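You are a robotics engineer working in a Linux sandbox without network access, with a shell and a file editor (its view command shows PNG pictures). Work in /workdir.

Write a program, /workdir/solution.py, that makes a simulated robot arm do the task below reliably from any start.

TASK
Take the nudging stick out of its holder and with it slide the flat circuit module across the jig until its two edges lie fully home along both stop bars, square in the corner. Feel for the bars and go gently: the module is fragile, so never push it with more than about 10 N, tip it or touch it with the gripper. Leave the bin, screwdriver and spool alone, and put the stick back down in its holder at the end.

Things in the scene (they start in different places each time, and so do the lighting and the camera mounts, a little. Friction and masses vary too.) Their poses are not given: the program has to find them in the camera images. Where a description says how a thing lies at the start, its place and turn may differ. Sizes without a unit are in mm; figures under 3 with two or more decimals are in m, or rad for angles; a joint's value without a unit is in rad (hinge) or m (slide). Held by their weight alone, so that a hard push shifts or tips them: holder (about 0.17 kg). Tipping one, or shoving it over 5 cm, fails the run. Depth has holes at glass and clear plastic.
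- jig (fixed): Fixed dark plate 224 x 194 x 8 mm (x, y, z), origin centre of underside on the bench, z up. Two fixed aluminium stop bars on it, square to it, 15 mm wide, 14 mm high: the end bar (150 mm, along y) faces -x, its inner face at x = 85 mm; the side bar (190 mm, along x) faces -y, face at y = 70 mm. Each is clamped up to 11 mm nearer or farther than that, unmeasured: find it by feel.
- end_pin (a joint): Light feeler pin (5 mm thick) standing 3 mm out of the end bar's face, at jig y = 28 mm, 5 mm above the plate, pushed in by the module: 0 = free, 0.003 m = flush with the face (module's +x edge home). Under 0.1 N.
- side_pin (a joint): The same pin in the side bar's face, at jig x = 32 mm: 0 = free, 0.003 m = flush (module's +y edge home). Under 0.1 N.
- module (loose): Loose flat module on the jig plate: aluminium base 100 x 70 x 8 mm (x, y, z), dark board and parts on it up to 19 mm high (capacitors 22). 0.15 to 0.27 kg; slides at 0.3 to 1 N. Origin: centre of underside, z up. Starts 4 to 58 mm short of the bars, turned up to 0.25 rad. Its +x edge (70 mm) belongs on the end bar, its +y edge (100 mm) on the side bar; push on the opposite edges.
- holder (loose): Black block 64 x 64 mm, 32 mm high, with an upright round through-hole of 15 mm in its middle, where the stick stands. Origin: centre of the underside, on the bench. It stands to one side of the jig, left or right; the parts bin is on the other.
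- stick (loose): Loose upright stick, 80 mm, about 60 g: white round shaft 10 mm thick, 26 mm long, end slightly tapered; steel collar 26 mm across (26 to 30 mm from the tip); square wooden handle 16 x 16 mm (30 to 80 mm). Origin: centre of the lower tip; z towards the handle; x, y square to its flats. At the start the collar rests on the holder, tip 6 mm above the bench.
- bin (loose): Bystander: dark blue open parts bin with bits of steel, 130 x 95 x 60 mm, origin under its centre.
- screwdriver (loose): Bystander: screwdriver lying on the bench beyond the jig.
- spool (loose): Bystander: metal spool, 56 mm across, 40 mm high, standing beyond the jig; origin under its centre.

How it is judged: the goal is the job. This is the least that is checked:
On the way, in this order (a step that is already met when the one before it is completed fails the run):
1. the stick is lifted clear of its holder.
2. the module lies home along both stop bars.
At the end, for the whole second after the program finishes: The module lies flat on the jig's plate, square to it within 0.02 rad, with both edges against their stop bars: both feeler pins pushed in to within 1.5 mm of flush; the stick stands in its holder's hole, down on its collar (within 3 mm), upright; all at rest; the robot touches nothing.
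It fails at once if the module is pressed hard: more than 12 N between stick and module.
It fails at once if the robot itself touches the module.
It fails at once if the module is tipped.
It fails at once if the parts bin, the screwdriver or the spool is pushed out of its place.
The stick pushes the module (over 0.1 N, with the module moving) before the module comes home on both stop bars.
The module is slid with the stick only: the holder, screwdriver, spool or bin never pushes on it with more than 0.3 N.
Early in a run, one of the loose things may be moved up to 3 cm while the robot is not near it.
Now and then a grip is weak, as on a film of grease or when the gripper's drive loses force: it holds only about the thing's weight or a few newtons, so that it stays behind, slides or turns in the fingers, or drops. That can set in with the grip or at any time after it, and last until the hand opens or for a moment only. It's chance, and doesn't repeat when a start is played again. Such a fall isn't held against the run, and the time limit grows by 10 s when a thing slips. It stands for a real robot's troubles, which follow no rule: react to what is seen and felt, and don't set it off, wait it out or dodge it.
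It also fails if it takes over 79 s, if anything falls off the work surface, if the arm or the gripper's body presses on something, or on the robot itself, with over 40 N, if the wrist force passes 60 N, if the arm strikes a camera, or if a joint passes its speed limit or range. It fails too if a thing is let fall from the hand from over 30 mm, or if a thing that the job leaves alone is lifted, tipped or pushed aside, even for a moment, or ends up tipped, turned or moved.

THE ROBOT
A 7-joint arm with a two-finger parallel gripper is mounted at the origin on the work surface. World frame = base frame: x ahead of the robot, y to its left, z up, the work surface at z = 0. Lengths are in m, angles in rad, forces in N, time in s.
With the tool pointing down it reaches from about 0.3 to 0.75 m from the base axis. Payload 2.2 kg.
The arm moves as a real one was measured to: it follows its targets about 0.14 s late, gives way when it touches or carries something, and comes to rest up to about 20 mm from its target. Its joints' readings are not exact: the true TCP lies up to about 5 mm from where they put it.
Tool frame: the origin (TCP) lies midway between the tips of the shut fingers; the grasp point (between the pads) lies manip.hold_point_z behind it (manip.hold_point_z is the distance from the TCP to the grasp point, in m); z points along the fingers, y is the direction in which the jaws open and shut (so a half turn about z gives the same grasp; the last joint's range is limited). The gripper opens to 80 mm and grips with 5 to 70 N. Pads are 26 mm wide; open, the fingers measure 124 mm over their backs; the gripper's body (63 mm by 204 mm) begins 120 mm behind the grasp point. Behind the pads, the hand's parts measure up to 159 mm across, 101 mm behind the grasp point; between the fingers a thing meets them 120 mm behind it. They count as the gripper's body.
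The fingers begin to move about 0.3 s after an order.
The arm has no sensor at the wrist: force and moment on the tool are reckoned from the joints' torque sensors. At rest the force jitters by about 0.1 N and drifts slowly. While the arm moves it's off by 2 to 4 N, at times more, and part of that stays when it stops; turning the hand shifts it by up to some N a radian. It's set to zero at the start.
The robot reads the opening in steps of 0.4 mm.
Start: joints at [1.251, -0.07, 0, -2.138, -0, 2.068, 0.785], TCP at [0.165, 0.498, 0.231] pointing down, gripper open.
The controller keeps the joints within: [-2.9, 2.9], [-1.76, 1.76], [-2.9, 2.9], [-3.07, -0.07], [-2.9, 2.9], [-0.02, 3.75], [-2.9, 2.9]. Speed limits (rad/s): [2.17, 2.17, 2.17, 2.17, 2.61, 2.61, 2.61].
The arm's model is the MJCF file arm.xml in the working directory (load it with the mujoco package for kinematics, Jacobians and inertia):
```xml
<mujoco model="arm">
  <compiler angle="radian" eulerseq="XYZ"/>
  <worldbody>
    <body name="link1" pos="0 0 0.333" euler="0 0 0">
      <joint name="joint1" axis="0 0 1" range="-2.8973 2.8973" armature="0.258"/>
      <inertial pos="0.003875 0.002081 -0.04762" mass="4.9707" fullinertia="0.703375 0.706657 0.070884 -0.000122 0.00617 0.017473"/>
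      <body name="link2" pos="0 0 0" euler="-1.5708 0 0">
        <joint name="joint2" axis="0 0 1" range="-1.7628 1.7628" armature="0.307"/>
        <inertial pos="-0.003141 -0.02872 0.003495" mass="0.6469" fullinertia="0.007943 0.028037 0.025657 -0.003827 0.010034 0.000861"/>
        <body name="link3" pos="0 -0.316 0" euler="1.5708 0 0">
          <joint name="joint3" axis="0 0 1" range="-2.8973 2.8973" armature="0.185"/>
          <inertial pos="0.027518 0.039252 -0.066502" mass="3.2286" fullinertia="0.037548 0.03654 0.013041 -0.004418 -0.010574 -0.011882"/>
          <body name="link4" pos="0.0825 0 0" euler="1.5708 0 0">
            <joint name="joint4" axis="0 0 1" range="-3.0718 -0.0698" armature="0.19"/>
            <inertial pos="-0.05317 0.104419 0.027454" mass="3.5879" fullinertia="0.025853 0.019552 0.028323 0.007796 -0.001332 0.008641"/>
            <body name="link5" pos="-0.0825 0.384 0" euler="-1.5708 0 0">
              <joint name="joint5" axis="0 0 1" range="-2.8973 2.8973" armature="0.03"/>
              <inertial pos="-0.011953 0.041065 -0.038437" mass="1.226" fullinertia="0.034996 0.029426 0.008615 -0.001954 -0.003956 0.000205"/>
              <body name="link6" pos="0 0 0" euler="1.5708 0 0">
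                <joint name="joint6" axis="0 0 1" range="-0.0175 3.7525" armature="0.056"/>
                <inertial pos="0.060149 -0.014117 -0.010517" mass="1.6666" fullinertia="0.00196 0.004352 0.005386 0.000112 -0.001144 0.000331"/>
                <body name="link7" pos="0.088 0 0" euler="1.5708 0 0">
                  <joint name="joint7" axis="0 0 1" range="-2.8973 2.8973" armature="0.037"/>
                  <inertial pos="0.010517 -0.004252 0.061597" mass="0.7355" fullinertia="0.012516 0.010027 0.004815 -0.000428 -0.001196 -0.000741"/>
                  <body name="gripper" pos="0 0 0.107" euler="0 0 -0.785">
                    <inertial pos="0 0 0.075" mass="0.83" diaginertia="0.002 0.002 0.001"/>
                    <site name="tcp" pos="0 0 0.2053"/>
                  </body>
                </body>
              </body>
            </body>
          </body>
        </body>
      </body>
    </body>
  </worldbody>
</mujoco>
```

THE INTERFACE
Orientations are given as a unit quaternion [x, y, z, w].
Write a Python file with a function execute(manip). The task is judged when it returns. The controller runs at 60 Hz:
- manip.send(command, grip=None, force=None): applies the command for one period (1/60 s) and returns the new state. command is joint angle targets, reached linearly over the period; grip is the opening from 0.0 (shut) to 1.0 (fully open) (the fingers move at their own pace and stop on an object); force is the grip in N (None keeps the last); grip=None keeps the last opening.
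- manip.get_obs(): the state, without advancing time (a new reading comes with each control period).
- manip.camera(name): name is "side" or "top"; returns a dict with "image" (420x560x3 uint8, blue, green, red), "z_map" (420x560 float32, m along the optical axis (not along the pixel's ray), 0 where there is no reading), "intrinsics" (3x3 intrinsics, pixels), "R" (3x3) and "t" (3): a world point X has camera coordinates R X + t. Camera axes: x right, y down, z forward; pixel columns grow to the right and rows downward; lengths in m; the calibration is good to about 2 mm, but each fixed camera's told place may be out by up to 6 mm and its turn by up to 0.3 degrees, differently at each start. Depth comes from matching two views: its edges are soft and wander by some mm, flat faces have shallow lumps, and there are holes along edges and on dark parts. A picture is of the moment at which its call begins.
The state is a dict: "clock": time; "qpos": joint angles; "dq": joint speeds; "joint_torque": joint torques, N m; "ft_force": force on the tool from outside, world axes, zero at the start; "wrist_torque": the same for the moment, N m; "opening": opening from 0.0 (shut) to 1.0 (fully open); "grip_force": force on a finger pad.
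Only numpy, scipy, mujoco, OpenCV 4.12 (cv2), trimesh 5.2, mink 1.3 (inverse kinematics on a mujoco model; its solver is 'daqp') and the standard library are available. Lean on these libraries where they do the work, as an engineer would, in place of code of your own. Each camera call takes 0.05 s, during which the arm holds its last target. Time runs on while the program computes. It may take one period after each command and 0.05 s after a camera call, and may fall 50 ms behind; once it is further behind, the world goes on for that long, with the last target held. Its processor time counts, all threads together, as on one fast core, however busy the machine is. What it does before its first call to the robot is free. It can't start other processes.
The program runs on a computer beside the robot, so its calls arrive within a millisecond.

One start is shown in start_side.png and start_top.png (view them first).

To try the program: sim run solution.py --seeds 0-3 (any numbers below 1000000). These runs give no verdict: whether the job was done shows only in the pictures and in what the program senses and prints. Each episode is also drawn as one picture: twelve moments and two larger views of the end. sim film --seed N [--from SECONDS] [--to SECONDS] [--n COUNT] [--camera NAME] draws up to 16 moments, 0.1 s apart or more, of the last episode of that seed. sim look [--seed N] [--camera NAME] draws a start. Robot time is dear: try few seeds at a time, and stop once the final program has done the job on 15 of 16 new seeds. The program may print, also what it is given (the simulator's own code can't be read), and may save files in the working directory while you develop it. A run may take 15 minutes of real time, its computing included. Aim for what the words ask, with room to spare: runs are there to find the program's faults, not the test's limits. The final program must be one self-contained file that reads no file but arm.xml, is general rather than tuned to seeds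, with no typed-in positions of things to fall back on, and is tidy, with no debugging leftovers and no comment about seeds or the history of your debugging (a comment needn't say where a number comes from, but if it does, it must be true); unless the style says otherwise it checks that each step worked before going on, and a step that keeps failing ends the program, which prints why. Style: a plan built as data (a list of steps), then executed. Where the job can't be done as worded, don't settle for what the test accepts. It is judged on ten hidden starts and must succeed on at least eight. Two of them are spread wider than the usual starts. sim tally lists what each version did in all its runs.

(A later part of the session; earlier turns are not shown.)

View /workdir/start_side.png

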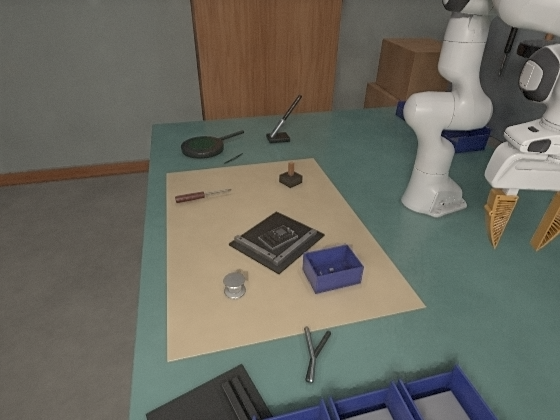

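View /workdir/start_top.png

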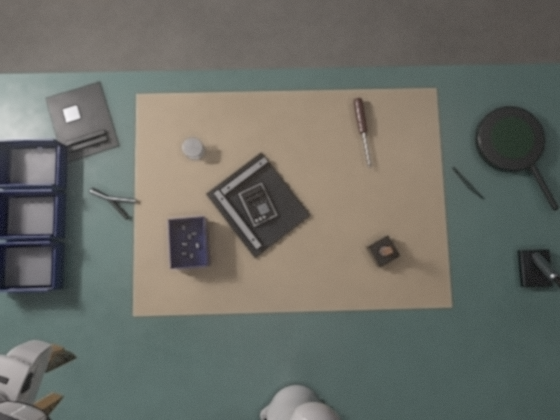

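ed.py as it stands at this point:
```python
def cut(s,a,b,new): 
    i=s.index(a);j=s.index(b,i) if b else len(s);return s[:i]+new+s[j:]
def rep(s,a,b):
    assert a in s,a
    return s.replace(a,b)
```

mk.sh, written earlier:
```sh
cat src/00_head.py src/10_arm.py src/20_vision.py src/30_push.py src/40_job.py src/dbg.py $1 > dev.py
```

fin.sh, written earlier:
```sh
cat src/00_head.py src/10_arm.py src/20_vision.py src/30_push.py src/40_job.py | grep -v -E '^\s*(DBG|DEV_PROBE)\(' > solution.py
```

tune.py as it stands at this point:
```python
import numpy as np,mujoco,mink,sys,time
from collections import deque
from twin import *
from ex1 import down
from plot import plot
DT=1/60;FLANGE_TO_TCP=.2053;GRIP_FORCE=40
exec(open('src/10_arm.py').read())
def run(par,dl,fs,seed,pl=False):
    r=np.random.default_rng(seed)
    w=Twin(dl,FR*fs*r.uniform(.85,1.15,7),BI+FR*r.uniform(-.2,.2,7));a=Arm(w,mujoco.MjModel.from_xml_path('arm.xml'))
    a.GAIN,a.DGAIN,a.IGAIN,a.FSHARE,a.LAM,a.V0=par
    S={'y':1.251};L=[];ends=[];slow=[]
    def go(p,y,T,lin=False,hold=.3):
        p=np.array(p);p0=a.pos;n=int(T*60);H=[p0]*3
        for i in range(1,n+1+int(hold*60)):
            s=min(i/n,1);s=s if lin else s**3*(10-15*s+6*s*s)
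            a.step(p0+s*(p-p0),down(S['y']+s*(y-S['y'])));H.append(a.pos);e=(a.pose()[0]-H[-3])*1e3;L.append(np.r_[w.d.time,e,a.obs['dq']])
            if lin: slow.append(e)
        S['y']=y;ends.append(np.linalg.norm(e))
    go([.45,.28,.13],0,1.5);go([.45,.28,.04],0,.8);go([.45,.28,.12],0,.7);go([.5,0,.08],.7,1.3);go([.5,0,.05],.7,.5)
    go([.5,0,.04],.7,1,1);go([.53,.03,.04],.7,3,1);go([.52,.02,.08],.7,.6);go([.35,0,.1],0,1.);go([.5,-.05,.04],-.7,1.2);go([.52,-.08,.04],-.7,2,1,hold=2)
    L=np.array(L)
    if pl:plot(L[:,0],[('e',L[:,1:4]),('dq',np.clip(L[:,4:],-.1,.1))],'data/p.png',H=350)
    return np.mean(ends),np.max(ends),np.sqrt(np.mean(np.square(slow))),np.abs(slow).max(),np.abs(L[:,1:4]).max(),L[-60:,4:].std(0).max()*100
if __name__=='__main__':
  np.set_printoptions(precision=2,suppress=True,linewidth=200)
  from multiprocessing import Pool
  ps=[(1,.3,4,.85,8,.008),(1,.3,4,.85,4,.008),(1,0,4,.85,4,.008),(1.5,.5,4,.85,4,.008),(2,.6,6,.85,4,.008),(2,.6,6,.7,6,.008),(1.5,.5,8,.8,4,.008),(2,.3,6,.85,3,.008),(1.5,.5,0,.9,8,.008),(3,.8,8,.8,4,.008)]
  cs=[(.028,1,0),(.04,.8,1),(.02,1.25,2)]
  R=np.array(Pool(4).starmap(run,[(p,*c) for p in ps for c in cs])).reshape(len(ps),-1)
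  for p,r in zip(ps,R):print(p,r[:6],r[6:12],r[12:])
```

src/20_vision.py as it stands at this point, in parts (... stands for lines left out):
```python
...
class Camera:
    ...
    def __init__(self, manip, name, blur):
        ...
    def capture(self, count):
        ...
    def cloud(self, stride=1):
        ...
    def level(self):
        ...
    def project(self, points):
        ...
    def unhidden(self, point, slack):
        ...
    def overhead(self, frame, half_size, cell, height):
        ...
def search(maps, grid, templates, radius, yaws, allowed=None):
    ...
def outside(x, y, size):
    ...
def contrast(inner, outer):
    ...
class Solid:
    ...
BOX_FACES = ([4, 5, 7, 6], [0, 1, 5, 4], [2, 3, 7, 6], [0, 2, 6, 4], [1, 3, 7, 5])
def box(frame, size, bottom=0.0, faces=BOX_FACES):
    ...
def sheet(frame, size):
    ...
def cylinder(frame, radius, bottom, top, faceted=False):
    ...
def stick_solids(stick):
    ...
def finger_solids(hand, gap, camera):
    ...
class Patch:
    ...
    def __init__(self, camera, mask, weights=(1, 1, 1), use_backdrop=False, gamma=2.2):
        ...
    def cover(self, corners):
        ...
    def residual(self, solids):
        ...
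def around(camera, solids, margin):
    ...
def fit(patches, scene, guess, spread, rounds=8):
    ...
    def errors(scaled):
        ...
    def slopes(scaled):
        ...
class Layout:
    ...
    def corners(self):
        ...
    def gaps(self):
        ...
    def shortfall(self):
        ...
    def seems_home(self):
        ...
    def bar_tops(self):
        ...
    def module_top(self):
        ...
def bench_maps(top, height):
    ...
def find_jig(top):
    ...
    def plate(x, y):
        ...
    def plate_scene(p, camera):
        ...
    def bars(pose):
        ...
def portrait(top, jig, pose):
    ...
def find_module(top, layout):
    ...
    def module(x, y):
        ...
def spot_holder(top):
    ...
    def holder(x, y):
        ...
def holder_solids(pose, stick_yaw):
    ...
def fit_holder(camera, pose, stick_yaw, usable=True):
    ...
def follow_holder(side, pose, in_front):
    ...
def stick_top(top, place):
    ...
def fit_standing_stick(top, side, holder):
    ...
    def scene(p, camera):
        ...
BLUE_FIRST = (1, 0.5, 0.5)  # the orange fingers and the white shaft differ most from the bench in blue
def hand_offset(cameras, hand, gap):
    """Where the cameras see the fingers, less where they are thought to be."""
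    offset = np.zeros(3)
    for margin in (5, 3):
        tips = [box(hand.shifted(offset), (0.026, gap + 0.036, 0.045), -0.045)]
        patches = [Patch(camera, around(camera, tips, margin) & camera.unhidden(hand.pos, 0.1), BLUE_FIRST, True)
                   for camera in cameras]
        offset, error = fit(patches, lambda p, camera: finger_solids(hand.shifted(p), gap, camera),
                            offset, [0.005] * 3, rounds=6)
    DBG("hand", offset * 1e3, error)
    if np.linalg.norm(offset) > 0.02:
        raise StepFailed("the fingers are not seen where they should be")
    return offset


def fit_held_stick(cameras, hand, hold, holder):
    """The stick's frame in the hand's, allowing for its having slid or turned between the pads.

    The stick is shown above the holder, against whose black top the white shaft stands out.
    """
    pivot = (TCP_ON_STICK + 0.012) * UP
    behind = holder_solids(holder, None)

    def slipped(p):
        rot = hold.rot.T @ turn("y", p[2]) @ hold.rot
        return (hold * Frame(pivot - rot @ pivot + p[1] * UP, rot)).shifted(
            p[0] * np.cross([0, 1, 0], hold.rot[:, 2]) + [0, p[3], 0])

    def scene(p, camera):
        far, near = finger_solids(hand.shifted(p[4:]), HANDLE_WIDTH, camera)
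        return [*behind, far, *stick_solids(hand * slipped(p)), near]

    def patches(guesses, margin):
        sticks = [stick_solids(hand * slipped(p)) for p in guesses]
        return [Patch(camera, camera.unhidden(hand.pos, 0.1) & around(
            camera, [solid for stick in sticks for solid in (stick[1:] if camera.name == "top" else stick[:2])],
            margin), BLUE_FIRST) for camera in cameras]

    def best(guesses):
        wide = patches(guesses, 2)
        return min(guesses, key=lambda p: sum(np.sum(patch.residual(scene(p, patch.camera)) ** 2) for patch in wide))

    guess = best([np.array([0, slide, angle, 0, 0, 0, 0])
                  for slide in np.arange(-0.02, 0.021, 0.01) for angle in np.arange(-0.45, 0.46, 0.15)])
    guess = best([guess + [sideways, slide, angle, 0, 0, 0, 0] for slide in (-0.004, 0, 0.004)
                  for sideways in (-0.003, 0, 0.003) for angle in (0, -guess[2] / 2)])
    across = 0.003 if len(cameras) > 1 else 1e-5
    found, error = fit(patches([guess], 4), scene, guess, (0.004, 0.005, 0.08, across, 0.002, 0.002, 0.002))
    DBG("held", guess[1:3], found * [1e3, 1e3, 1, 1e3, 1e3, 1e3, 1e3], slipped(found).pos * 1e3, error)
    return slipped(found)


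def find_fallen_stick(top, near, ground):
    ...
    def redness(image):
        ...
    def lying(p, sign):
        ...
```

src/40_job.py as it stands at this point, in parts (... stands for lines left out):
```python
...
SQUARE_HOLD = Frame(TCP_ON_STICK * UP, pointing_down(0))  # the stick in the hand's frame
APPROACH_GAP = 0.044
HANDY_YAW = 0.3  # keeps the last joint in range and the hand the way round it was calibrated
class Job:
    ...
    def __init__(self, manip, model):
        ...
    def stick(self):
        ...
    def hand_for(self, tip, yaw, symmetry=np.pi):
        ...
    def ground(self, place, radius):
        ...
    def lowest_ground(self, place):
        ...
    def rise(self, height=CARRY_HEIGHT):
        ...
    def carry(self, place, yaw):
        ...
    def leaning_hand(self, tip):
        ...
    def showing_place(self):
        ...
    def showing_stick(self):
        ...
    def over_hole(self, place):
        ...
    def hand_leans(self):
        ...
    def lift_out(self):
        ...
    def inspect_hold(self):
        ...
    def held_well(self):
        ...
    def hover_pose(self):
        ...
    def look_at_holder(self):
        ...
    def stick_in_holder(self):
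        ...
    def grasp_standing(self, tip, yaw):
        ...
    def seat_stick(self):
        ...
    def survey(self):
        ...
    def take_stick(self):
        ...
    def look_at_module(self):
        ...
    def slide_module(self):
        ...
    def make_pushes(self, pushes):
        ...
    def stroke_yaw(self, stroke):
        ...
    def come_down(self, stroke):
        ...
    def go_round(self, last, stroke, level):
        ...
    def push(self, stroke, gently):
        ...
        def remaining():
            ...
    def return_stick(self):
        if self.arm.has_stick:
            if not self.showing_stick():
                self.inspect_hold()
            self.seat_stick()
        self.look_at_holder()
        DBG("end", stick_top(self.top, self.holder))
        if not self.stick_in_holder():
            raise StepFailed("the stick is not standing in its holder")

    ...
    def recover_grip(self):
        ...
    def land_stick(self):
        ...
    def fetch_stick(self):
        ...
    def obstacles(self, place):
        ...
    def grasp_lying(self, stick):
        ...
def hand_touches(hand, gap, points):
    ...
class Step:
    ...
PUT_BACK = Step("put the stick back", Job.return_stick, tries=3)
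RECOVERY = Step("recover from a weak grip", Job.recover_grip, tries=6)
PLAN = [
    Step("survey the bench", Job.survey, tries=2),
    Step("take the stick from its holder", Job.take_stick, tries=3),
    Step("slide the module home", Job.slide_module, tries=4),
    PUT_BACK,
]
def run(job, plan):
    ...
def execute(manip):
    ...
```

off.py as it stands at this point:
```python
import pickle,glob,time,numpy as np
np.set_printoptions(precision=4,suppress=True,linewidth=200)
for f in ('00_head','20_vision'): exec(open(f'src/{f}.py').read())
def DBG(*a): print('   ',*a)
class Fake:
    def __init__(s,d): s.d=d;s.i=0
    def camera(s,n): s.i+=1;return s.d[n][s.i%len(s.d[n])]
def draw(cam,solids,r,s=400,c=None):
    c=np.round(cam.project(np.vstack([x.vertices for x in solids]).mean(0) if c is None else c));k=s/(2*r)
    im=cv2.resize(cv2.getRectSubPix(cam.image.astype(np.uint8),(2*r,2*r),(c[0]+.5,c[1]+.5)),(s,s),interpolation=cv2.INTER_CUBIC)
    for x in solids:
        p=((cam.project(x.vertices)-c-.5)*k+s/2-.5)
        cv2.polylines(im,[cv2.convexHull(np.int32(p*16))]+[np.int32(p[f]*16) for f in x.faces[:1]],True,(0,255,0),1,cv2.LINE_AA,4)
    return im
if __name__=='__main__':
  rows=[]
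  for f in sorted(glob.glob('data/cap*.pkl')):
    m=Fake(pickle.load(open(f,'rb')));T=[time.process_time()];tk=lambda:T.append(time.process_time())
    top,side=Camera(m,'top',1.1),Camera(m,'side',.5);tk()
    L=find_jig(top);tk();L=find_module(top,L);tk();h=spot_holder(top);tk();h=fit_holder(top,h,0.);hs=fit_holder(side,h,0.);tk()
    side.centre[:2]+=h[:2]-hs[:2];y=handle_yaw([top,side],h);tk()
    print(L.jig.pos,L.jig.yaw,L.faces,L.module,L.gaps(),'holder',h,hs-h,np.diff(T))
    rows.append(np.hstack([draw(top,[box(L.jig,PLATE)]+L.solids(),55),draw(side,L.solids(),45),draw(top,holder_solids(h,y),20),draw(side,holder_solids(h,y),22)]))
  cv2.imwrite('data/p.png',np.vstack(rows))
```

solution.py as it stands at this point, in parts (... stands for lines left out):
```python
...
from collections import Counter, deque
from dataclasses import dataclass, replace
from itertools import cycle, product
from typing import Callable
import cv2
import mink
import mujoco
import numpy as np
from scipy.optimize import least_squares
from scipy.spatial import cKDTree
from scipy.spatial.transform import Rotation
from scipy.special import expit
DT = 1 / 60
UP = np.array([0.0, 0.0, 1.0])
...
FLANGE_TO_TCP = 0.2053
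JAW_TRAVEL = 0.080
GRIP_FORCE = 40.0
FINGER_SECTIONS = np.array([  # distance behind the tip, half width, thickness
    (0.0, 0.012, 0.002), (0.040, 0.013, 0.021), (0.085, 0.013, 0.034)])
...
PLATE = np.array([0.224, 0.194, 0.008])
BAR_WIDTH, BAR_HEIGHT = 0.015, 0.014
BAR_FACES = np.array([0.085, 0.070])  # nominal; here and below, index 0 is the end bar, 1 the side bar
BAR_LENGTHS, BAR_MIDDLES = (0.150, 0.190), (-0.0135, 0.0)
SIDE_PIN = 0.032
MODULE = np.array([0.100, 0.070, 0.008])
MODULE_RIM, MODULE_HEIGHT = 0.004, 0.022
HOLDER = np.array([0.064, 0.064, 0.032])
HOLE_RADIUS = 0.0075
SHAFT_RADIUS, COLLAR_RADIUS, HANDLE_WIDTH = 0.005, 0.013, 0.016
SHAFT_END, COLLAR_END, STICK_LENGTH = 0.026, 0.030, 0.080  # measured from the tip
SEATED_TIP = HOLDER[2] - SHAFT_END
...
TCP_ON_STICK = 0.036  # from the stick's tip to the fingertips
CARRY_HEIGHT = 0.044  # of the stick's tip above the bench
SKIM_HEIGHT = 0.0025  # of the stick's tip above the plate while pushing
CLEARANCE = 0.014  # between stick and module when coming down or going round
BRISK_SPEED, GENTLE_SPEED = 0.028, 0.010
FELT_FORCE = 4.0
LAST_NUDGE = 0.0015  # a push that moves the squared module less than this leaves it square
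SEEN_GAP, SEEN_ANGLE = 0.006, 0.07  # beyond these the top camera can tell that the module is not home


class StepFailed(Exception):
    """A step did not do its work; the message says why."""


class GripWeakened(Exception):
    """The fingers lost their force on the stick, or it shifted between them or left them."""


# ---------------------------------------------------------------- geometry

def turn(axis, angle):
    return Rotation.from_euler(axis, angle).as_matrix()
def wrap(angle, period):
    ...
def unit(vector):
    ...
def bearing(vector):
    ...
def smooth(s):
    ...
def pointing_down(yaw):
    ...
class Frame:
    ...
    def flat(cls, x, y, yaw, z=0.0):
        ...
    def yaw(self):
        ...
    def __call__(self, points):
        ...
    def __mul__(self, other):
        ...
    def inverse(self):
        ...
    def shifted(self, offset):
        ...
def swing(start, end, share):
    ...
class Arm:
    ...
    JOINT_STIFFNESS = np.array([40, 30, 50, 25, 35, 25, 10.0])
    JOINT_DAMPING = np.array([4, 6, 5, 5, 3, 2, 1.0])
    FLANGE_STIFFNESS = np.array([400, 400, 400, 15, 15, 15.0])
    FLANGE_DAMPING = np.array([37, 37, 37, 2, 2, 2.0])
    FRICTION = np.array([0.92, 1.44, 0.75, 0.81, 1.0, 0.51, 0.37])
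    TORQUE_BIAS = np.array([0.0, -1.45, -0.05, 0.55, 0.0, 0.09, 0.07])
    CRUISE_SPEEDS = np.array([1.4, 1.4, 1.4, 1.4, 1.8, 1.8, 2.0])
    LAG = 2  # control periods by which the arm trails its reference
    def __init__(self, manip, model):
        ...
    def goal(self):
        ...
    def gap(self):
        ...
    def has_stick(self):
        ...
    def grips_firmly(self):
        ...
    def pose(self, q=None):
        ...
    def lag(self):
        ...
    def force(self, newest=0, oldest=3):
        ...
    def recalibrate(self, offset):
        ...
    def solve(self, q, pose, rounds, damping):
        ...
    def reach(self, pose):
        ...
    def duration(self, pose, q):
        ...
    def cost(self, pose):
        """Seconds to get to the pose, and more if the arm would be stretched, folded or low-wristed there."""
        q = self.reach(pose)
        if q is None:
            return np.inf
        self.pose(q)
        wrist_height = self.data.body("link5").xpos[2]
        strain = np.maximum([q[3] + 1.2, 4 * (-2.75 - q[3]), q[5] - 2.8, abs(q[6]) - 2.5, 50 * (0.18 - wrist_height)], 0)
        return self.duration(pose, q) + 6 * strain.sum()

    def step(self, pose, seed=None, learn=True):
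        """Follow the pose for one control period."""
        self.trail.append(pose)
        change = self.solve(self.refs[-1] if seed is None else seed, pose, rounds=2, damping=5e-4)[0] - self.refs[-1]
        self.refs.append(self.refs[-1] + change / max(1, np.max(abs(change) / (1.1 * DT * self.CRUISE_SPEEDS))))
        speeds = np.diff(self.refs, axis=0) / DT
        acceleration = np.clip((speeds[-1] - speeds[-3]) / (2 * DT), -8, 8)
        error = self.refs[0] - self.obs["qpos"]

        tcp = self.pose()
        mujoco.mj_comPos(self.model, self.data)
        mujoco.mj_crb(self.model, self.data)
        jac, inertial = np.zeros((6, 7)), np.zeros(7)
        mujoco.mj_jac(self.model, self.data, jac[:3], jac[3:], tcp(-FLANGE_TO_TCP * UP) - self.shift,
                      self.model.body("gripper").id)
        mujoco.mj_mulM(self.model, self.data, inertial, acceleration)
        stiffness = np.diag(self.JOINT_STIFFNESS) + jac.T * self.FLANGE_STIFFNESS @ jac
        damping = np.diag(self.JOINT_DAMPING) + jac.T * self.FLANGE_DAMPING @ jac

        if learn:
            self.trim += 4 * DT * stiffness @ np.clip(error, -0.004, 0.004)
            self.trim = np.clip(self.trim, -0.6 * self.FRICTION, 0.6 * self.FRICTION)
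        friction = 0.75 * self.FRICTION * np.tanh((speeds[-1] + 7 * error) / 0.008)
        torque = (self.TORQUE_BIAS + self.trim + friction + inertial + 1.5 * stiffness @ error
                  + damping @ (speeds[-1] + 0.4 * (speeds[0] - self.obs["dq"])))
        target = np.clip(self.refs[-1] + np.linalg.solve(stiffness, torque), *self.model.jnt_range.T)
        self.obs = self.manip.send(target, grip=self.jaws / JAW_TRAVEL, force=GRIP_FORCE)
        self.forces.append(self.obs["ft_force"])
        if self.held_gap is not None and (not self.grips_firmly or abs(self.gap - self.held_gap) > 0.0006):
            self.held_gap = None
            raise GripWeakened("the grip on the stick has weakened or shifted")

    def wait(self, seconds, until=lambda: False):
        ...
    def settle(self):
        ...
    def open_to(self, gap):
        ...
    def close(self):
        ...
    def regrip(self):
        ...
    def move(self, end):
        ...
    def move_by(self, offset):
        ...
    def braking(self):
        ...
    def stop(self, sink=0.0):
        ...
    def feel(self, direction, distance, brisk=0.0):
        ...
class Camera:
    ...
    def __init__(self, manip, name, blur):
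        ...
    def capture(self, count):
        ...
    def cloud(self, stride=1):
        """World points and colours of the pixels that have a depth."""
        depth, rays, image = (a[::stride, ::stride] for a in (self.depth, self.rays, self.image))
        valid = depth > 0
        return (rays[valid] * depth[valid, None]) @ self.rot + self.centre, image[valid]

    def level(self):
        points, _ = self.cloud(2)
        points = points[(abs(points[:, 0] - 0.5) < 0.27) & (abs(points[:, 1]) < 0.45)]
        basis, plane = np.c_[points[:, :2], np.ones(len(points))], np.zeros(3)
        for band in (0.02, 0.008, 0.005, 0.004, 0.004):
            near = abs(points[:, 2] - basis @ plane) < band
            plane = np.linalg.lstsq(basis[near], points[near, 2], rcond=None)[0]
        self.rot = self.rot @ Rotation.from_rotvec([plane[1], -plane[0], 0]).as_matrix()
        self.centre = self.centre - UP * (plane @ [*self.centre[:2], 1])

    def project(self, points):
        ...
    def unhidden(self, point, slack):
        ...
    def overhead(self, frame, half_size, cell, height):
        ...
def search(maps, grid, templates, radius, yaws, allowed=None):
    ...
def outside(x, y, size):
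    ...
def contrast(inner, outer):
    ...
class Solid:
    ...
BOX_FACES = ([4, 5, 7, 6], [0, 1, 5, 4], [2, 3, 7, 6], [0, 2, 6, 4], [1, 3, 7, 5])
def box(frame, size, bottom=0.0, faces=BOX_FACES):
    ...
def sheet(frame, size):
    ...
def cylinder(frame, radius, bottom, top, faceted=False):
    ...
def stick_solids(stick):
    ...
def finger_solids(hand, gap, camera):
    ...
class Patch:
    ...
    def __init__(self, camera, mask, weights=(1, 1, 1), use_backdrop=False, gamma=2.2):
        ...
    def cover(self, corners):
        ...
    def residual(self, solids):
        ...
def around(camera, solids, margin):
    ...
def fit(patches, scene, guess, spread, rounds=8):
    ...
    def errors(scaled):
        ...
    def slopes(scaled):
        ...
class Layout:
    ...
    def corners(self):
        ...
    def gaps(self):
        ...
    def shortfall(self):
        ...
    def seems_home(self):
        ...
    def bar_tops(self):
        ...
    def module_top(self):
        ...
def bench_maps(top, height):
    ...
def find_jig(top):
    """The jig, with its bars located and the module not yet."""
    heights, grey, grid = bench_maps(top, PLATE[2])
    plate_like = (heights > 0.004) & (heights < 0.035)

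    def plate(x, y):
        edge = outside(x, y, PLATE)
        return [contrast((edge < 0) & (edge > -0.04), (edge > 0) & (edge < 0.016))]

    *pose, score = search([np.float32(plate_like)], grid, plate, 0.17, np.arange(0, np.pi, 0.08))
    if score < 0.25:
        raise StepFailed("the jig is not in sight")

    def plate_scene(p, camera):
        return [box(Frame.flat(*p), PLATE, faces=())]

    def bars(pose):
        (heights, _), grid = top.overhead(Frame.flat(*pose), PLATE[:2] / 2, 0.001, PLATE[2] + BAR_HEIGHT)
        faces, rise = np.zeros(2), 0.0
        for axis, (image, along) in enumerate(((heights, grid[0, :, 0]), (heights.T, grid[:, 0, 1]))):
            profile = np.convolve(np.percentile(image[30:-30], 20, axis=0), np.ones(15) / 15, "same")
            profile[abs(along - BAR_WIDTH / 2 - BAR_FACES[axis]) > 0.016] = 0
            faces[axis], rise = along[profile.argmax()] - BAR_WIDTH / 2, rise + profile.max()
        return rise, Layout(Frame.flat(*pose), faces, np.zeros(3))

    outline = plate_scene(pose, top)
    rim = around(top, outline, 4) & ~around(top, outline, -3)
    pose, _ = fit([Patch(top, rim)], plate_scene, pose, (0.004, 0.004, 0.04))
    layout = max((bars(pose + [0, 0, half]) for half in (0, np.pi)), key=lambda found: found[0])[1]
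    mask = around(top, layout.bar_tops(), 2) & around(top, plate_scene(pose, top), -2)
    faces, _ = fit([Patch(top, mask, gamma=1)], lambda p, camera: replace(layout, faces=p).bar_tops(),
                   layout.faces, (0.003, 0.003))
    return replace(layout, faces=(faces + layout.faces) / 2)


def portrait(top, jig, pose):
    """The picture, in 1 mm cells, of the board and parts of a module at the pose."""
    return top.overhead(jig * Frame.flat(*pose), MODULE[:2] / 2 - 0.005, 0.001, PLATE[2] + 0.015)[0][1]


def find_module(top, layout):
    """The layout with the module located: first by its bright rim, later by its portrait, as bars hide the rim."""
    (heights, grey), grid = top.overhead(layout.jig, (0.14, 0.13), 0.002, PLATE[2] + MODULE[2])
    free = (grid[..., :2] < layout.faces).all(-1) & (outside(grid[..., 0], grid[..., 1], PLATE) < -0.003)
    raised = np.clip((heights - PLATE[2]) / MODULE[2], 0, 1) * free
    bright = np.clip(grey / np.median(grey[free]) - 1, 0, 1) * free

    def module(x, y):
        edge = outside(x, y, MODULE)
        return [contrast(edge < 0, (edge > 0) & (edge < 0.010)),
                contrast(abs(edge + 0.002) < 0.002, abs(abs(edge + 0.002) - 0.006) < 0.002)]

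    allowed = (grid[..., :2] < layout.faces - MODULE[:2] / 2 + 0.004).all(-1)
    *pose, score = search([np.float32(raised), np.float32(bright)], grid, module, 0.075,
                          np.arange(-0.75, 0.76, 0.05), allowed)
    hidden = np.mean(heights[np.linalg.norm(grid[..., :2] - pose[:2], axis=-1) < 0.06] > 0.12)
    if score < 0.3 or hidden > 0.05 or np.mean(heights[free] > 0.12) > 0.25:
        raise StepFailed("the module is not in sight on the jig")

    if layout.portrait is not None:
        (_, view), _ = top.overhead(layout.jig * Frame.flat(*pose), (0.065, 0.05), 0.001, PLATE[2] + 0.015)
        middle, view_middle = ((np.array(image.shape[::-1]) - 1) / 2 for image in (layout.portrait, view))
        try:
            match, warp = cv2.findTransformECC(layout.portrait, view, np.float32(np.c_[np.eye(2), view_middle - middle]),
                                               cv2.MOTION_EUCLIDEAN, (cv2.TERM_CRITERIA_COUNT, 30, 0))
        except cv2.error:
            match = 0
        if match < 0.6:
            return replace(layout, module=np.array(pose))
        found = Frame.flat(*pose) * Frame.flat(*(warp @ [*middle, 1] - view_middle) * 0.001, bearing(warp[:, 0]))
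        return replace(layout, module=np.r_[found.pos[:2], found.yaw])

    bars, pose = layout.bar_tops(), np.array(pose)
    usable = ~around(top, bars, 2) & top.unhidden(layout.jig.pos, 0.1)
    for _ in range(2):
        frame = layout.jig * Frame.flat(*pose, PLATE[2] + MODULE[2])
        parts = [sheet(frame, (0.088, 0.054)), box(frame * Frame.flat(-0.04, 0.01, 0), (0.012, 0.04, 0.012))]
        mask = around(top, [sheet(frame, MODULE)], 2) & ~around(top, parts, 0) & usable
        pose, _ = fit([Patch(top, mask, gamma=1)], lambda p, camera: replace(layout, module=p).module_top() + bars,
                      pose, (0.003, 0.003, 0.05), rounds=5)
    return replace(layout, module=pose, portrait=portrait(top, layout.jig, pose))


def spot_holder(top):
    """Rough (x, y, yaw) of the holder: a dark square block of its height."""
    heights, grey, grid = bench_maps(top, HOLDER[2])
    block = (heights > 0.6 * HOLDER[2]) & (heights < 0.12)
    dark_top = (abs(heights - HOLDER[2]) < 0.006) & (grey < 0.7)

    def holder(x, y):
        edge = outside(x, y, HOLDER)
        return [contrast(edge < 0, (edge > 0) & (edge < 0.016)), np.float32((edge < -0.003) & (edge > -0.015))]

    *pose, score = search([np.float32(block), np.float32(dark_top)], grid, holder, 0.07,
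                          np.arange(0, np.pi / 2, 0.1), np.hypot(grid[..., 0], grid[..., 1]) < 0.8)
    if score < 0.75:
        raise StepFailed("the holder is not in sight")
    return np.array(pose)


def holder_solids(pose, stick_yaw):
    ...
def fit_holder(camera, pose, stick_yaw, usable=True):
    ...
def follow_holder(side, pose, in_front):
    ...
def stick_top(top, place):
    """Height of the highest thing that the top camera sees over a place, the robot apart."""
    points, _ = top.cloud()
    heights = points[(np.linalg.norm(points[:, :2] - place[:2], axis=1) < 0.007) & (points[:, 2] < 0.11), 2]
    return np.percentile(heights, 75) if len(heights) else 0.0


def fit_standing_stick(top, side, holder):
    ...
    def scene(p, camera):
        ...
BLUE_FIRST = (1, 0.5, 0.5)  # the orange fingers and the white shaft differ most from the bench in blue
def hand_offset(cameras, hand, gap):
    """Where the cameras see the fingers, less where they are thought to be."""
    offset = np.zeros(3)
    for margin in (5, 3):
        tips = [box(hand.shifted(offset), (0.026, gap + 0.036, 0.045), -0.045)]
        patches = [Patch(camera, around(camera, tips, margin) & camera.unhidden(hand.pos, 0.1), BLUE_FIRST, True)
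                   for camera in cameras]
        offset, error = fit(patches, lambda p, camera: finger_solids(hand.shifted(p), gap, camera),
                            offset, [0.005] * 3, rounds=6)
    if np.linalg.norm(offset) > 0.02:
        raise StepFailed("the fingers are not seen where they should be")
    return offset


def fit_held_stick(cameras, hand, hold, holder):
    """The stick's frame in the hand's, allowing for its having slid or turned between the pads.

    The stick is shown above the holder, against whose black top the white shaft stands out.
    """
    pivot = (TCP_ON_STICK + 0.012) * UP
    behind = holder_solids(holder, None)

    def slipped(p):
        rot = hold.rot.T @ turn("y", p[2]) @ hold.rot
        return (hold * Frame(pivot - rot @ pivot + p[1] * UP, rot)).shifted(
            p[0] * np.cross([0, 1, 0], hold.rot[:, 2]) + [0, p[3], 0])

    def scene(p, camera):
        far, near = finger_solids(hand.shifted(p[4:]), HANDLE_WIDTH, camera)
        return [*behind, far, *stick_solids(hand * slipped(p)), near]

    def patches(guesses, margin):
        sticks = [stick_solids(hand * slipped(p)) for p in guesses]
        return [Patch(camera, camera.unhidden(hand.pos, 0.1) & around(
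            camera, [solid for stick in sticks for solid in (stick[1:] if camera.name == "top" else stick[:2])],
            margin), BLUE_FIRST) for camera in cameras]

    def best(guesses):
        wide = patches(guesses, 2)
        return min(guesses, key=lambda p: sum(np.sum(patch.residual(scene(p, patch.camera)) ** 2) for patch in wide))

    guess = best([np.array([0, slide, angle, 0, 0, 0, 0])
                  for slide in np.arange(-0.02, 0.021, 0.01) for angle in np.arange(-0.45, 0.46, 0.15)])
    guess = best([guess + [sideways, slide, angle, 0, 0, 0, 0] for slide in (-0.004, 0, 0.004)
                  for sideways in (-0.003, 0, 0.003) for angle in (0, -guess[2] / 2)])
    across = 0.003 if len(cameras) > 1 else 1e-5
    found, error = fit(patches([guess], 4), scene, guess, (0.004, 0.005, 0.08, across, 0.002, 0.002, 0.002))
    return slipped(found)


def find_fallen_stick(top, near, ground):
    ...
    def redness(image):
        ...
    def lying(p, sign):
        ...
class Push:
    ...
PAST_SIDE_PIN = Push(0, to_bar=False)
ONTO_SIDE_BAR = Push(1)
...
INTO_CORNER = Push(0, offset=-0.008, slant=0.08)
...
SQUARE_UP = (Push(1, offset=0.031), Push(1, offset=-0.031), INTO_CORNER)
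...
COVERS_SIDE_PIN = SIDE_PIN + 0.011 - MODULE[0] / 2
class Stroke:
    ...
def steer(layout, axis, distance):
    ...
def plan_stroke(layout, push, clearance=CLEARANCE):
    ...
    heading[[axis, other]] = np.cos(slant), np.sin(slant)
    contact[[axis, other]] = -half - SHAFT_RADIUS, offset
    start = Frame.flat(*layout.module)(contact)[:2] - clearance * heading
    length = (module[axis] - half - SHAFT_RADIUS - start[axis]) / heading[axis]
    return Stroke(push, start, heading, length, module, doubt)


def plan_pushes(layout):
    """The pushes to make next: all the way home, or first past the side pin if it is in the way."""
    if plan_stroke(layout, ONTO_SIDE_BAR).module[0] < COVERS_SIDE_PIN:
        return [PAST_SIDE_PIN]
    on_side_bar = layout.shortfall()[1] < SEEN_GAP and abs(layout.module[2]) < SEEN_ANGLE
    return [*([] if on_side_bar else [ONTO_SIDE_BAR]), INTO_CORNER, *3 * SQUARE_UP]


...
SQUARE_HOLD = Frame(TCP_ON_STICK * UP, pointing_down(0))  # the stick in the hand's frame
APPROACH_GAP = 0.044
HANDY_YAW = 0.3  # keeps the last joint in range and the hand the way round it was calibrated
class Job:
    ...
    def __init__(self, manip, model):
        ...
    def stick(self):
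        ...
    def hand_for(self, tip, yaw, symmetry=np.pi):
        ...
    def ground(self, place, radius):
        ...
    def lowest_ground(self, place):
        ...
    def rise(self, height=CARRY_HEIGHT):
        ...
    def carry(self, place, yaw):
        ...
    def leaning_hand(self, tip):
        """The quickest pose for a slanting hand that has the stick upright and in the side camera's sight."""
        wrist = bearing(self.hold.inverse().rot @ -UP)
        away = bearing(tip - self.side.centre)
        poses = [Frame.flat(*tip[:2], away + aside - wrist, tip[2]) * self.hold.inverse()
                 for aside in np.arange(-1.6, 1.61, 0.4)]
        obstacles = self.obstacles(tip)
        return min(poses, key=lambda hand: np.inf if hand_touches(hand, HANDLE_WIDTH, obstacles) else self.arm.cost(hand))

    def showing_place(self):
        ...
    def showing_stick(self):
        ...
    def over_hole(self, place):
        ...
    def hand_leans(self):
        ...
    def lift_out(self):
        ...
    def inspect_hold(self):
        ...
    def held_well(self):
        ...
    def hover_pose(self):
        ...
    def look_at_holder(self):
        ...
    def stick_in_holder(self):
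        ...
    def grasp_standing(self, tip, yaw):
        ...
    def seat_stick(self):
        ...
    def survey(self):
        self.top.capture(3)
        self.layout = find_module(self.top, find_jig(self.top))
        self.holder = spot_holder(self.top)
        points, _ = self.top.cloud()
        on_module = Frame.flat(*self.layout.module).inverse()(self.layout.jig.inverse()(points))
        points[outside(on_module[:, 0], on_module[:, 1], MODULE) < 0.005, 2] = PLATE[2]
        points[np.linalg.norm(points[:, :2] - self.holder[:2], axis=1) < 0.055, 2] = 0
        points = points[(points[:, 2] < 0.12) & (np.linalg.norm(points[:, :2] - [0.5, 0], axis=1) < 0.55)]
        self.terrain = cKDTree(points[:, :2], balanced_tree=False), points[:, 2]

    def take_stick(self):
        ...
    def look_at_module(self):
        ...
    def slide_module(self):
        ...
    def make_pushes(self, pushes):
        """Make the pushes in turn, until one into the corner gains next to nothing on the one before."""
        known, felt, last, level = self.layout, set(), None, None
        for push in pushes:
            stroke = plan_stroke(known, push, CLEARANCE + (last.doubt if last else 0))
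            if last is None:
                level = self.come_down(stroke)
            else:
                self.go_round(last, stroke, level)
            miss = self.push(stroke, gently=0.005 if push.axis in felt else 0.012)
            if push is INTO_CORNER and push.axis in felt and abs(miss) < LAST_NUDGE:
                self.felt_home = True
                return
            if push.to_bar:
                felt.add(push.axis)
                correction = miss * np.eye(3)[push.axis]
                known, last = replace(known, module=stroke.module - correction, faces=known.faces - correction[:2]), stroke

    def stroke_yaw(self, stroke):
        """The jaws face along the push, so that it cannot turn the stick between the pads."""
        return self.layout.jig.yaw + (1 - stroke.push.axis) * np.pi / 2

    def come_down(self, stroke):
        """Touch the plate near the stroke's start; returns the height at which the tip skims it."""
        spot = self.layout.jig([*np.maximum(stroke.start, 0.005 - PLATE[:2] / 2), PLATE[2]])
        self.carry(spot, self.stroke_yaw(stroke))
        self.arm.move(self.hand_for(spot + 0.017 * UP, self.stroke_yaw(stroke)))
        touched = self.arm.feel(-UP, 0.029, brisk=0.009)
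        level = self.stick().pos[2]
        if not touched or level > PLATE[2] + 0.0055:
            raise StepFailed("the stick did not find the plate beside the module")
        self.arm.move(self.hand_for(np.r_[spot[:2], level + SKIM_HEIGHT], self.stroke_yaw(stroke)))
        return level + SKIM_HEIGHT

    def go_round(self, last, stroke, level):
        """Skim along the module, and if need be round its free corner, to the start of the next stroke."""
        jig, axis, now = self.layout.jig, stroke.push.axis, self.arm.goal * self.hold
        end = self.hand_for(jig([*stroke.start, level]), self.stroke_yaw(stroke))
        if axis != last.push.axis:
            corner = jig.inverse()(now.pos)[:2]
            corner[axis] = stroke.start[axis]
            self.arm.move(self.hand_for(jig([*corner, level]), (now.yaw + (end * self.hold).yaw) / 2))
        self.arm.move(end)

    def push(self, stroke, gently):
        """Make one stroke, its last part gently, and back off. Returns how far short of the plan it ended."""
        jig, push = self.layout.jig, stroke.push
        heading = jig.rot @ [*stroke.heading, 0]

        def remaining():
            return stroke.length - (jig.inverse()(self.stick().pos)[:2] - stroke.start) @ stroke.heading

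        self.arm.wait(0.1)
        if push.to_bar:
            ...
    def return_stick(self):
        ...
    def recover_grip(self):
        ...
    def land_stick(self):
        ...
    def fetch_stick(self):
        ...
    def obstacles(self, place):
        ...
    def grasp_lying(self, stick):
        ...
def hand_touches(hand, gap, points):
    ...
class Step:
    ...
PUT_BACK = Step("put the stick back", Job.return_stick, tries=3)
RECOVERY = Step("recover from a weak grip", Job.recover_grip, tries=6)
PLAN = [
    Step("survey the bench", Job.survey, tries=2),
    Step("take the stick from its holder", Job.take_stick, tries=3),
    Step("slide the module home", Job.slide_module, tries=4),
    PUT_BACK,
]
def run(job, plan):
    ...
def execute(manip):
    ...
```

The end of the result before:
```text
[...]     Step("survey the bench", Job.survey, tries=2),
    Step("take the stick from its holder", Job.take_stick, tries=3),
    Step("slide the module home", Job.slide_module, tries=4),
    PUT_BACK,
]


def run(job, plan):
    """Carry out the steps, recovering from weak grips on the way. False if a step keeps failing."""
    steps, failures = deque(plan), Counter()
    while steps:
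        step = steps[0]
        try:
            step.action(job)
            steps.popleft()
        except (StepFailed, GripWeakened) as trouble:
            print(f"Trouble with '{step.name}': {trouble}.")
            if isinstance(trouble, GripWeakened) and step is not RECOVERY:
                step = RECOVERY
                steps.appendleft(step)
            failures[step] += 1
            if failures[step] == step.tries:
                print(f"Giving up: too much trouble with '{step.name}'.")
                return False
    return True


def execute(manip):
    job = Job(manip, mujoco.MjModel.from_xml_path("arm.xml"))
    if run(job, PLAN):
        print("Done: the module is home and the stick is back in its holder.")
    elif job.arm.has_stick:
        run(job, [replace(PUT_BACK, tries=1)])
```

```bash
cd /workdir && cp -r src src_bak && cat > e1.py <<'EOF'
from ed import *
s=open('src/10_arm.py').read()
s=rep(s,'''        wrist_height = self.data.body("link5").xpos[2]
        strain = np.maximum([q[3] + 1.2, 4 * (-2.75 - q[3]), q[5] - 2.8, abs(q[6]) - 2.5, 50 * (0.18 - wrist_height)], 0)
        return self.duration(pose, q) + 6 * strain.sum()
''','''        wrist_height = self.data.body("link5").xpos[2]
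        strains = [q[3] + 1.2, 4 * (-2.75 - q[3]), q[5] - 2.8, abs(q[6]) - 2.5, 50 * (0.18 - wrist_height)]
        return self.duration(pose, q) + 6 * np.maximum(strains, 0).sum()
''')
open('src/10_arm.py','w').write(s)

s=open('src/20_vision.py').read()
s=rep(s,'''        """World points and colours of the pixels that have a depth."""
        depth, rays, image = (a[::stride, ::stride] for a in (self.depth, self.rays, self.image))
        valid = depth > 0
        return (rays[valid] * depth[valid, None]) @ self.rot + self.centre, image[valid]
''','''        """World points of the pixels that have a depth."""
        depth, rays = self.depth[::stride, ::stride], self.rays[::stride, ::stride]
        valid = depth > 0
        return (rays[valid] * depth[valid, None]) @ self.rot + self.centre
''')
s=s.replace("points, _ = self.cloud(2)","points = self.cloud(2)").replace("points, _ = top.cloud()","points = top.cloud()")
s=rep(s,"    heights, grey, grid = bench_maps(top, PLATE[2])","    heights, _, grid = bench_maps(top, PLATE[2])")
s=rep(s,"        offset, error = fit(patches, lambda p, camera: finger_solids(hand.shifted(p), gap, camera),\n                            offset,","        offset, _ = fit(patches, lambda p, camera: finger_solids(hand.shifted(p), gap, camera),\n                        offset,")
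s=rep(s,'DBG("hand", offset * 1e3, error)','DBG("hand", offset * 1e3)')
s=rep(s,"found, error = fit(patches([guess], 4)","found, _ = fit(patches([guess], 4)")
s=rep(s,"slipped(found).pos * 1e3, error)","slipped(found).pos * 1e3)")
s=cut(s,"def find_module(","def spot_holder",'''def spot_module(top, layout):
    """Rough (x, y, yaw) of the module on the jig: a raised rectangle with a bright rim."""
    (heights, grey), grid = top.overhead(layout.jig, (0.14, 0.13), 0.002, PLATE[2] + MODULE[2])
    free = (grid[..., :2] < layout.faces).all(-1) & (outside(grid[..., 0], grid[..., 1], PLATE) < -0.003)
    raised = np.clip((heights - PLATE[2]) / MODULE[2], 0, 1) * free
    bright = np.clip(grey / np.median(grey[free]) - 1, 0, 1) * free

    def module(x, y):
        edge = outside(x, y, MODULE)
        return [contrast(edge < 0, (edge > 0) & (edge < 0.010)),
                contrast(abs(edge + 0.002) < 0.002, abs(abs(edge + 0.002) - 0.006) < 0.002)]

    allowed = (grid[..., :2] < layout.faces - MODULE[:2] / 2 + 0.004).all(-1)
    *pose, score = search([np.float32(raised), np.float32(bright)], grid, module, 0.075,
                          np.arange(-0.75, 0.76, 0.05), allowed)
    hidden = np.mean(heights[np.linalg.norm(grid[..., :2] - pose[:2], axis=-1) < 0.06] > 0.12)
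    if score < 0.3 or hidden > 0.05 or np.mean(heights[free] > 0.12) > 0.25:
        raise StepFailed("the module is not in sight on the jig")
    return np.array(pose)


def fit_rim(top, layout, pose):
    """The module's pose, refined on its bright rim."""
    bars = layout.bar_tops()
    usable = ~around(top, bars, 2) & top.unhidden(layout.jig.pos, 0.1)
    for _ in range(2):
        frame = layout.jig * Frame.flat(*pose, PLATE[2] + MODULE[2])
        parts = [sheet(frame, (0.088, 0.054)), box(frame * Frame.flat(-0.04, 0.01, 0), (0.012, 0.04, 0.012))]
        mask = around(top, [sheet(frame, MODULE)], 2) & ~around(top, parts, 0) & usable
        pose, _ = fit([Patch(top, mask, gamma=1)], lambda p, camera: replace(layout, module=p).module_top() + bars,
                      pose, (0.003, 0.003, 0.05), rounds=5)
    return pose


def fit_portrait(top, layout, pose):
    """The module's pose, refined on its portrait if that matches."""
    view = portrait(top, layout.jig, pose, margin=0.015)
    middle, view_middle = ((np.array(image.shape[::-1]) - 1) / 2 for image in (layout.portrait, view))
    try:
        match, warp = cv2.findTransformECC(layout.portrait, view, np.float32(np.c_[np.eye(2), view_middle - middle]),
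                                           cv2.MOTION_EUCLIDEAN, (cv2.TERM_CRITERIA_COUNT, 30, 0))
    except cv2.error:
        return pose
    DBG("match", match)
    found = Frame.flat(*pose) * Frame.flat(*(warp @ [*middle, 1] - view_middle) * 0.001, bearing(warp[:, 0]))
    return np.r_[found.pos[:2], found.yaw] if match > 0.6 else pose


def find_module(top, layout):
    """The layout with the module located: first by its rim, later by its portrait, as the bars hide the rim."""
    pose = spot_module(top, layout)
    if layout.portrait is not None:
        return replace(layout, module=fit_portrait(top, layout, pose))
    pose = fit_rim(top, layout, pose)
    return replace(layout, module=pose, portrait=portrait(top, layout.jig, pose, margin=-0.005))


''')
s=cut(s,"def portrait(","def spot_module",'''def portrait(top, jig, pose, margin):
    """The picture, in 1 mm cells, of the board and parts of a module at the pose."""
    (_, grey), _ = top.overhead(jig * Frame.flat(*pose), MODULE[:2] / 2 + margin, 0.001, PLATE[2] + 0.015)
    return grey


''')
open('src/20_vision.py','w').write(s)

s=open('src/30_push.py').read()
s=rep(s,"def plan_pushes(",'''def plan_landing(layout, start):
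    """The place on the plate nearest to a stroke's start that is clear of the module and the bars."""
    places = np.r_[start, 0] + np.mgrid[-0.1:0.1:101j, -0.1:0.1:101j, 0:1].reshape(3, -1).T
    x, y, _ = Frame.flat(*layout.module).inverse()(places).T
    places = places[outside(x, y, MODULE) > SHAFT_RADIUS + 0.008, :2]
    places = places[((places > 0.005 - PLATE[:2] / 2) & (places < layout.faces - 0.015)).all(1)]
    return places[np.linalg.norm(places - start, axis=1).argmin()]


def plan_pushes(''')
open('src/30_push.py','w').write(s)

s=open('src/40_job.py').read()
s=s.replace("points, _ = self.top.cloud()","points = self.top.cloud()")
s=rep(s,'''        return min(poses, key=lambda hand: np.inf if hand_touches(hand, HANDLE_WIDTH, obstacles) else self.arm.cost(hand))
''','''        return min(poses, key=lambda hand: (hand_touches(hand, HANDLE_WIDTH, obstacles), self.arm.cost(hand)))
''')
s=rep(s,'''                known, last = replace(known, module=stroke.module - correction, faces=known.faces - correction[:2]), stroke
''','''                known = replace(known, module=stroke.module - correction, faces=known.faces - correction[:2])
                last = stroke
''')
s=cut(s,"    def come_down(","    def push(",'''    def come_down(self, stroke):
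        """Touch the plate near the stroke's start; returns the height at which the tip skims it."""
        landing, yaw = plan_landing(self.layout, stroke.start), self.stroke_yaw(stroke)
        spot = self.layout.jig([*landing, PLATE[2]])
        self.carry(spot, yaw)
        self.arm.move(self.hand_for(spot + 0.017 * UP, yaw))
        touched = self.arm.feel(-UP, 0.029, brisk=0.009)
        level = self.stick().pos[2] + SKIM_HEIGHT
        DBG("plate", level - SKIM_HEIGHT - PLATE[2], landing - stroke.start)
        if not touched or self.stick().pos[2] > PLATE[2] + 0.0055:
            raise StepFailed("the stick did not find the plate beside the module")
        self.arm.move(self.hand_for(np.r_[spot[:2], level], yaw))
        if abs(landing - stroke.start)[1 - stroke.push.axis] > 0.001:
            self.skim_to(stroke, level, round_corner=True)
        return level

    def skim_to(self, stroke, level, round_corner):
        """Skim along the module, and if need be round its free corner, to the start of a stroke."""
        jig, axis, now = self.layout.jig, stroke.push.axis, self.arm.goal * self.hold
        end = self.hand_for(jig([*stroke.start, level]), self.stroke_yaw(stroke))
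        if round_corner:
            corner = jig.inverse()(now.pos)[:2]
            corner[axis] = stroke.start[axis]
            self.arm.move(self.hand_for(jig([*corner, level]), (now.yaw + (end * self.hold).yaw) / 2))
        self.arm.move(end)

''')
s=rep(s,"self.go_round(last, stroke, level)","self.skim_to(stroke, level, round_corner=push.axis != last.push.axis)")
s=rep(s,'''        DBG("end", stick_top(self.top, self.holder))
        if not self.stick_in_holder():
            raise StepFailed(''','''        DBG("end", stick_top(self.top, self.holder))
        if not self.stick_in_holder():
            raise StickAstray(''')
open('src/40_job.py','w').write(s)
for f in ('00_head','10_arm','40_job','drop'):
    s=open(f'src/{f}.py').read().replace("GripWeakened","StickAstray")
    s=s.replace('"""The fingers lost their force on the stick, or it shifted between them or left them."""','"""The grip on the stick has weakened or shifted, or the stick has fallen."""')
    open(f'src/{f}.py','w').write(s)
EOF
python e1.py && sh fin.sh && awk 'length>120{print FILENAME": "FNR}' solution.py; python -m pyflakes solution.py 2>&1 | head; cat src/dbg.py src/drop.py src/probe.py
python - <<'EOF'
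import re,ast
s=open('/workdir/solution.py').read()
t=ast.parse(s)
names=set()
for n in ast.walk(t):
    if isinstance(n,(ast.FunctionDef,ast.ClassDef)): names.add(n.name)
    if isinstance(n,ast.Name) and isinstance(n.ctx,ast.Store): names.add(n.id)
    if isinstance(n,ast.Attribute) and isinstance(n.ctx,ast.Store): names.add(n.attr)
    if isinstance(n,ast.alias): names.add(n.name.split('.')[-1])
print([n for n in names if len(re.findall(r'\b'+n+r'\b',s))<2])
EOF
```

```text

import pickle as _pk, time as _tm
_LOG=[];_PICS=[];_NOTES=[];_ARM=[None]
np.set_printoptions(precision=4,suppress=True,linewidth=200)
def DBG(*a): print('  %.1f'%(_LOG[-1]['clock'] if _LOG else 0),*a)
_execute=execute
class _Tap:
    def __init__(s,m): s.m=m;s.hold_point_z=m.hold_point_z
    def get_obs(s): return s.m.get_obs()
    def send(s,c,**k):
        o=s.m.send(c,**k);a=_ARM[0];_LOG.append(dict(o,cmd=c,ref=a.goal.pos-a.shift,shift=a.shift,refq=a.refs[-1]));return o
    def camera(s,n):
        c=s.m.camera(n);_PICS.append((n,len(_LOG),s.m.get_obs(),c));return c
_init=Arm.__init__
def _i(s,*a): _init(s,*a);_ARM[0]=s
Arm.__init__=_i
def execute(manip):
    try: _execute(_Tap(manip))
    finally:
        n='/workdir/data/run_%d.pkl'%(_tm.time()*1000%1e9);print(n);_pk.dump((_LOG,len(_PICS)),open(n,'wb'));[_pk.dump(_PICS[i:i+10],open(n+'.%03d'%i,'wb')) for i in range(0,len(_PICS),10)]
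def DEV_PROBE(*a): pass
_send=_Tap.send;_DR={'t':None,'n':0}
def _s(s,c,**k):
    a=_ARM[0]
    if _DR['t'] is None and a.has_stick and _COND(a): _DR['t']=a.obs['clock'];DBG('FORCED DROP')
    if _DR['t'] is not None and a.obs['clock']<_DR['t']+_DUR: k['grip']=.6
    return _send(s,c,**k)
_Tap.send=_s
_DUR=.6
def _COND(a): return np.linalg.norm(a.trail[-1].pos[:2]-a.trail[-2].pos[:2])*60>_V
_V=.2
def DEV_PROBE(j,level,known):
    a=j.arm;jig=j.layout.jig;stop=known.faces-MODULE[:2]-.005
    corner=stop-.014
    for ax in (1,0):
        yaw=jig.yaw+(1-ax)*np.pi/2;p=corner.copy();p[1-ax]-=.004
        a.move(j.hand_for(jig([*p,level]),(a.goal*j.hold).yaw));p[ax]=stop[ax]+MODULE[ax]-.012
        a.move(j.hand_for(jig([*p,level]),yaw));a.wait(.2);a.feel(jig.rot[:,ax],.025)
        DBG('TRUE GAP',ax,(jig.inverse()(j.stick().pos)[ax]-stop[ax]-MODULE[ax])*1e3)
        p[ax]=corner[ax];a.move(j.hand_for(jig([*p,level]),yaw))
['__mul__', 'execute', '__call__', 'numpy']
```

```bash
cd /workdir && grep -c plan_landing solution.py && grep -c StickAstray solution.py && cat > src/moved.py <<'EOF'
# pretend the holder was 3 cm elsewhere at the survey and again during the pushes; pretend a small plate
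_sv=Job.survey;_sl=Job.slide_module
def _survey(j):
    _sv(j);j.holder=j.holder+[.021,-.021,.2];j.layout=replace(j.layout,module=j.layout.module+[-.02,.02,.1])
_mp=Job.make_pushes
def _make(j,p):
    _mp(j,p);j.holder=j.holder+[-.021,-.021,-.2];DBG('FAKE MOVE')
Job.make_pushes=_make
PLAN[0]=replace(PLAN[0],action=_survey)
def plan_landing(layout, start):
    places = np.r_[start, 0] + np.mgrid[-0.1:0.1:101j, -0.1:0.1:101j, 0:1].reshape(3, -1).T
    x, y, _ = Frame.flat(*layout.module).inverse()(places).T
    places = places[outside(x, y, MODULE) > SHAFT_RADIUS + 0.008, :2]
    places = places[((places > layout.corners().min(0)+.012) & (places < layout.faces - 0.015)).all(1)]
    return places[np.linalg.norm(places - start, axis=1).argmin()]
EOF
sh mk.sh src/moved.py && sim run dev.py --seeds 26-27 | grep -v -E "felt|bars|held|stick yaw|holder 1\.|match"
```

```text
2
5
seed 26: ran (43.57 s, 2.03 s of it while the program computed)
  peaks (forces smoothed over 0.04 s; joint_speed as a share of its limit): {'wrist_N': 6.65, 'joint_speed': 0.84}
  printed:
      0.0 survey [0.38 0.2  0.4 ] [ 0.6017 -0.0709  0.    ] 0.33123603345536495 [0.0927 0.0655] [ 0.0134  0.0002 -0.1143]
      3.4 holder [0.3826 0.1997 0.393 ] [ 0.0053 -0.      0.0143] 0.08273814567227927
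      3.4 hand [-5.0332 -3.1717  1.0083]
      6.9 gap 0.0139527950310559
    Trouble with 'take the stick from its holder': the grip on the stick has weakened or shifted.
      8.7 WEAK 0.0139527950310559 22.32377910196874 [0.3876 0.2095 0.0488]
      8.8 landed 0.032 0.032 0.01538385093167702 5.452383309602737 [0.3887 0.2121 0.0462]
      10.1 stood [-0.     0.     0.042] 0.013237267080745341 39.99240302033286
      10.8 follow 0.002 0.004 -1.1102230246251565e-16 0.8409756
      10.8 holder moved [ 0.176  -0.1047 14.3466]
      10.8 module [29.3178 30.4584] [ 0.0134  0.0001 -0.114 ] [0.0927 0.0655]
      14.5 plate -0.0003556235958556281 [0.046 0.028]
      18.6 stroke 1 True -0.97 [ 0.0273 -0.0085  0.0103] 0.013237267080745341
      24.5 stroke 0 True -5.4 [-0.0069  0.0271  0.0094] 0.013237267080745341
      27.8 stroke 1 True -0.95 [ 0.0794 -0.0076  0.0102] 0.013237267080745341
      29.9 stroke 1 True 1.53 [ 0.0171 -0.0091  0.0103] 0.013237267080745341
      33.0 stroke 0 True 0.58 [-0.0075  0.0233  0.0098] 0.013237267080745341
      33.2 FAKE MOVE
      34.9 follow 0.024 0.024 0.29999999999999977 0.9434146
      34.9 holder moved [ 21.1798  20.7871 212.7965]
      35.9 follow 0.002 0.006 -1.1102230246251565e-16 0.8102262
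      35.9 holder moved [0.0006 0.0736 2.5796]
      35.9 module [-1.4491 -0.1967] [0.0442 0.0307 0.0271] [0.0927 0.0655]
      39.6 seat 0 0.0007591805212104445
      42.0 end 0.08391243923603353
    Done: the module is home and the stick is back in its holder.
    /workdir/data/run_220701226.pkl
seed 27: ran (44.53 s, 2.17 s of it while the program computed)
  peaks (forces smoothed over 0.04 s; joint_speed as a share of its limit): {'wrist_N': 5.59, 'joint_speed': 0.81}
  printed:
      0.0 survey [0.336 0.4   0.   ] [ 0.5836 -0.0604  0.    ] -0.28385814328396486 [0.0948 0.0826] [ 0.0103  0.0104 -0.074 ]
      3.4 holder [ 0.3367  0.4001 -0.0153] [-0.0057 -0.0012 -0.0464] 0.08504142977410156
      3.4 hand [ 1.4783  1.1119 -0.935 ]
      6.8 gap 0.0139527950310559
      9.4 follow 0.002 0.004 -1.1102230246251565e-16 0.7882927
      9.4 holder moved [  0.1992  -0.1871 -47.1405]
      9.4 module [34.5943 37.1999] [ 0.0102  0.0104 -0.079 ] [0.0948 0.0826]
      13.6 plate -0.001207527470807511 [0.054 0.028]
      18.1 stroke 1 True -2.88 [0.0171 0.0105 0.0093] 0.0139527950310559
      23.6 stroke 0 True -1.51 [-0.0087  0.0456  0.0085] 0.0139527950310559
      26.7 stroke 1 True -0.51 [0.0772 0.011  0.0093] 0.0139527950310559
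      28.8 stroke 1 True 0.62 [0.0151 0.0104 0.0098] 0.0139527950310559
      31.8 stroke 0 True 0.22 [-0.0089  0.0426  0.0088] 0.0139527950310559
      32.1 FAKE MOVE
      35.2 follow 0.024 0.024 0.14999999999999986 0.90989226
      35.2 holder moved [ 21.1428  20.7858 149.897 ]
      36.3 follow 0.004 0.004 -1.1102230246251565e-16 0.784525
      36.3 holder moved [ 0.0402 -0.021   3.5926]
      36.3 module [-1.2069 -2.1641] [0.046  0.0498 0.0102] [0.0948 0.0826]
      40.3 seat 0 -0.0009317738186671344
      42.9 end 0.08485674438399482
    Done: the module is home and the stick is back in its holder.
    /workdir/data/run_220699259.pkl
seed 26 drawn, picture: /workdir/pics/film_36_26.png
seed 27 drawn, picture: /workdir/pics/film_36_27.png
2 run
```

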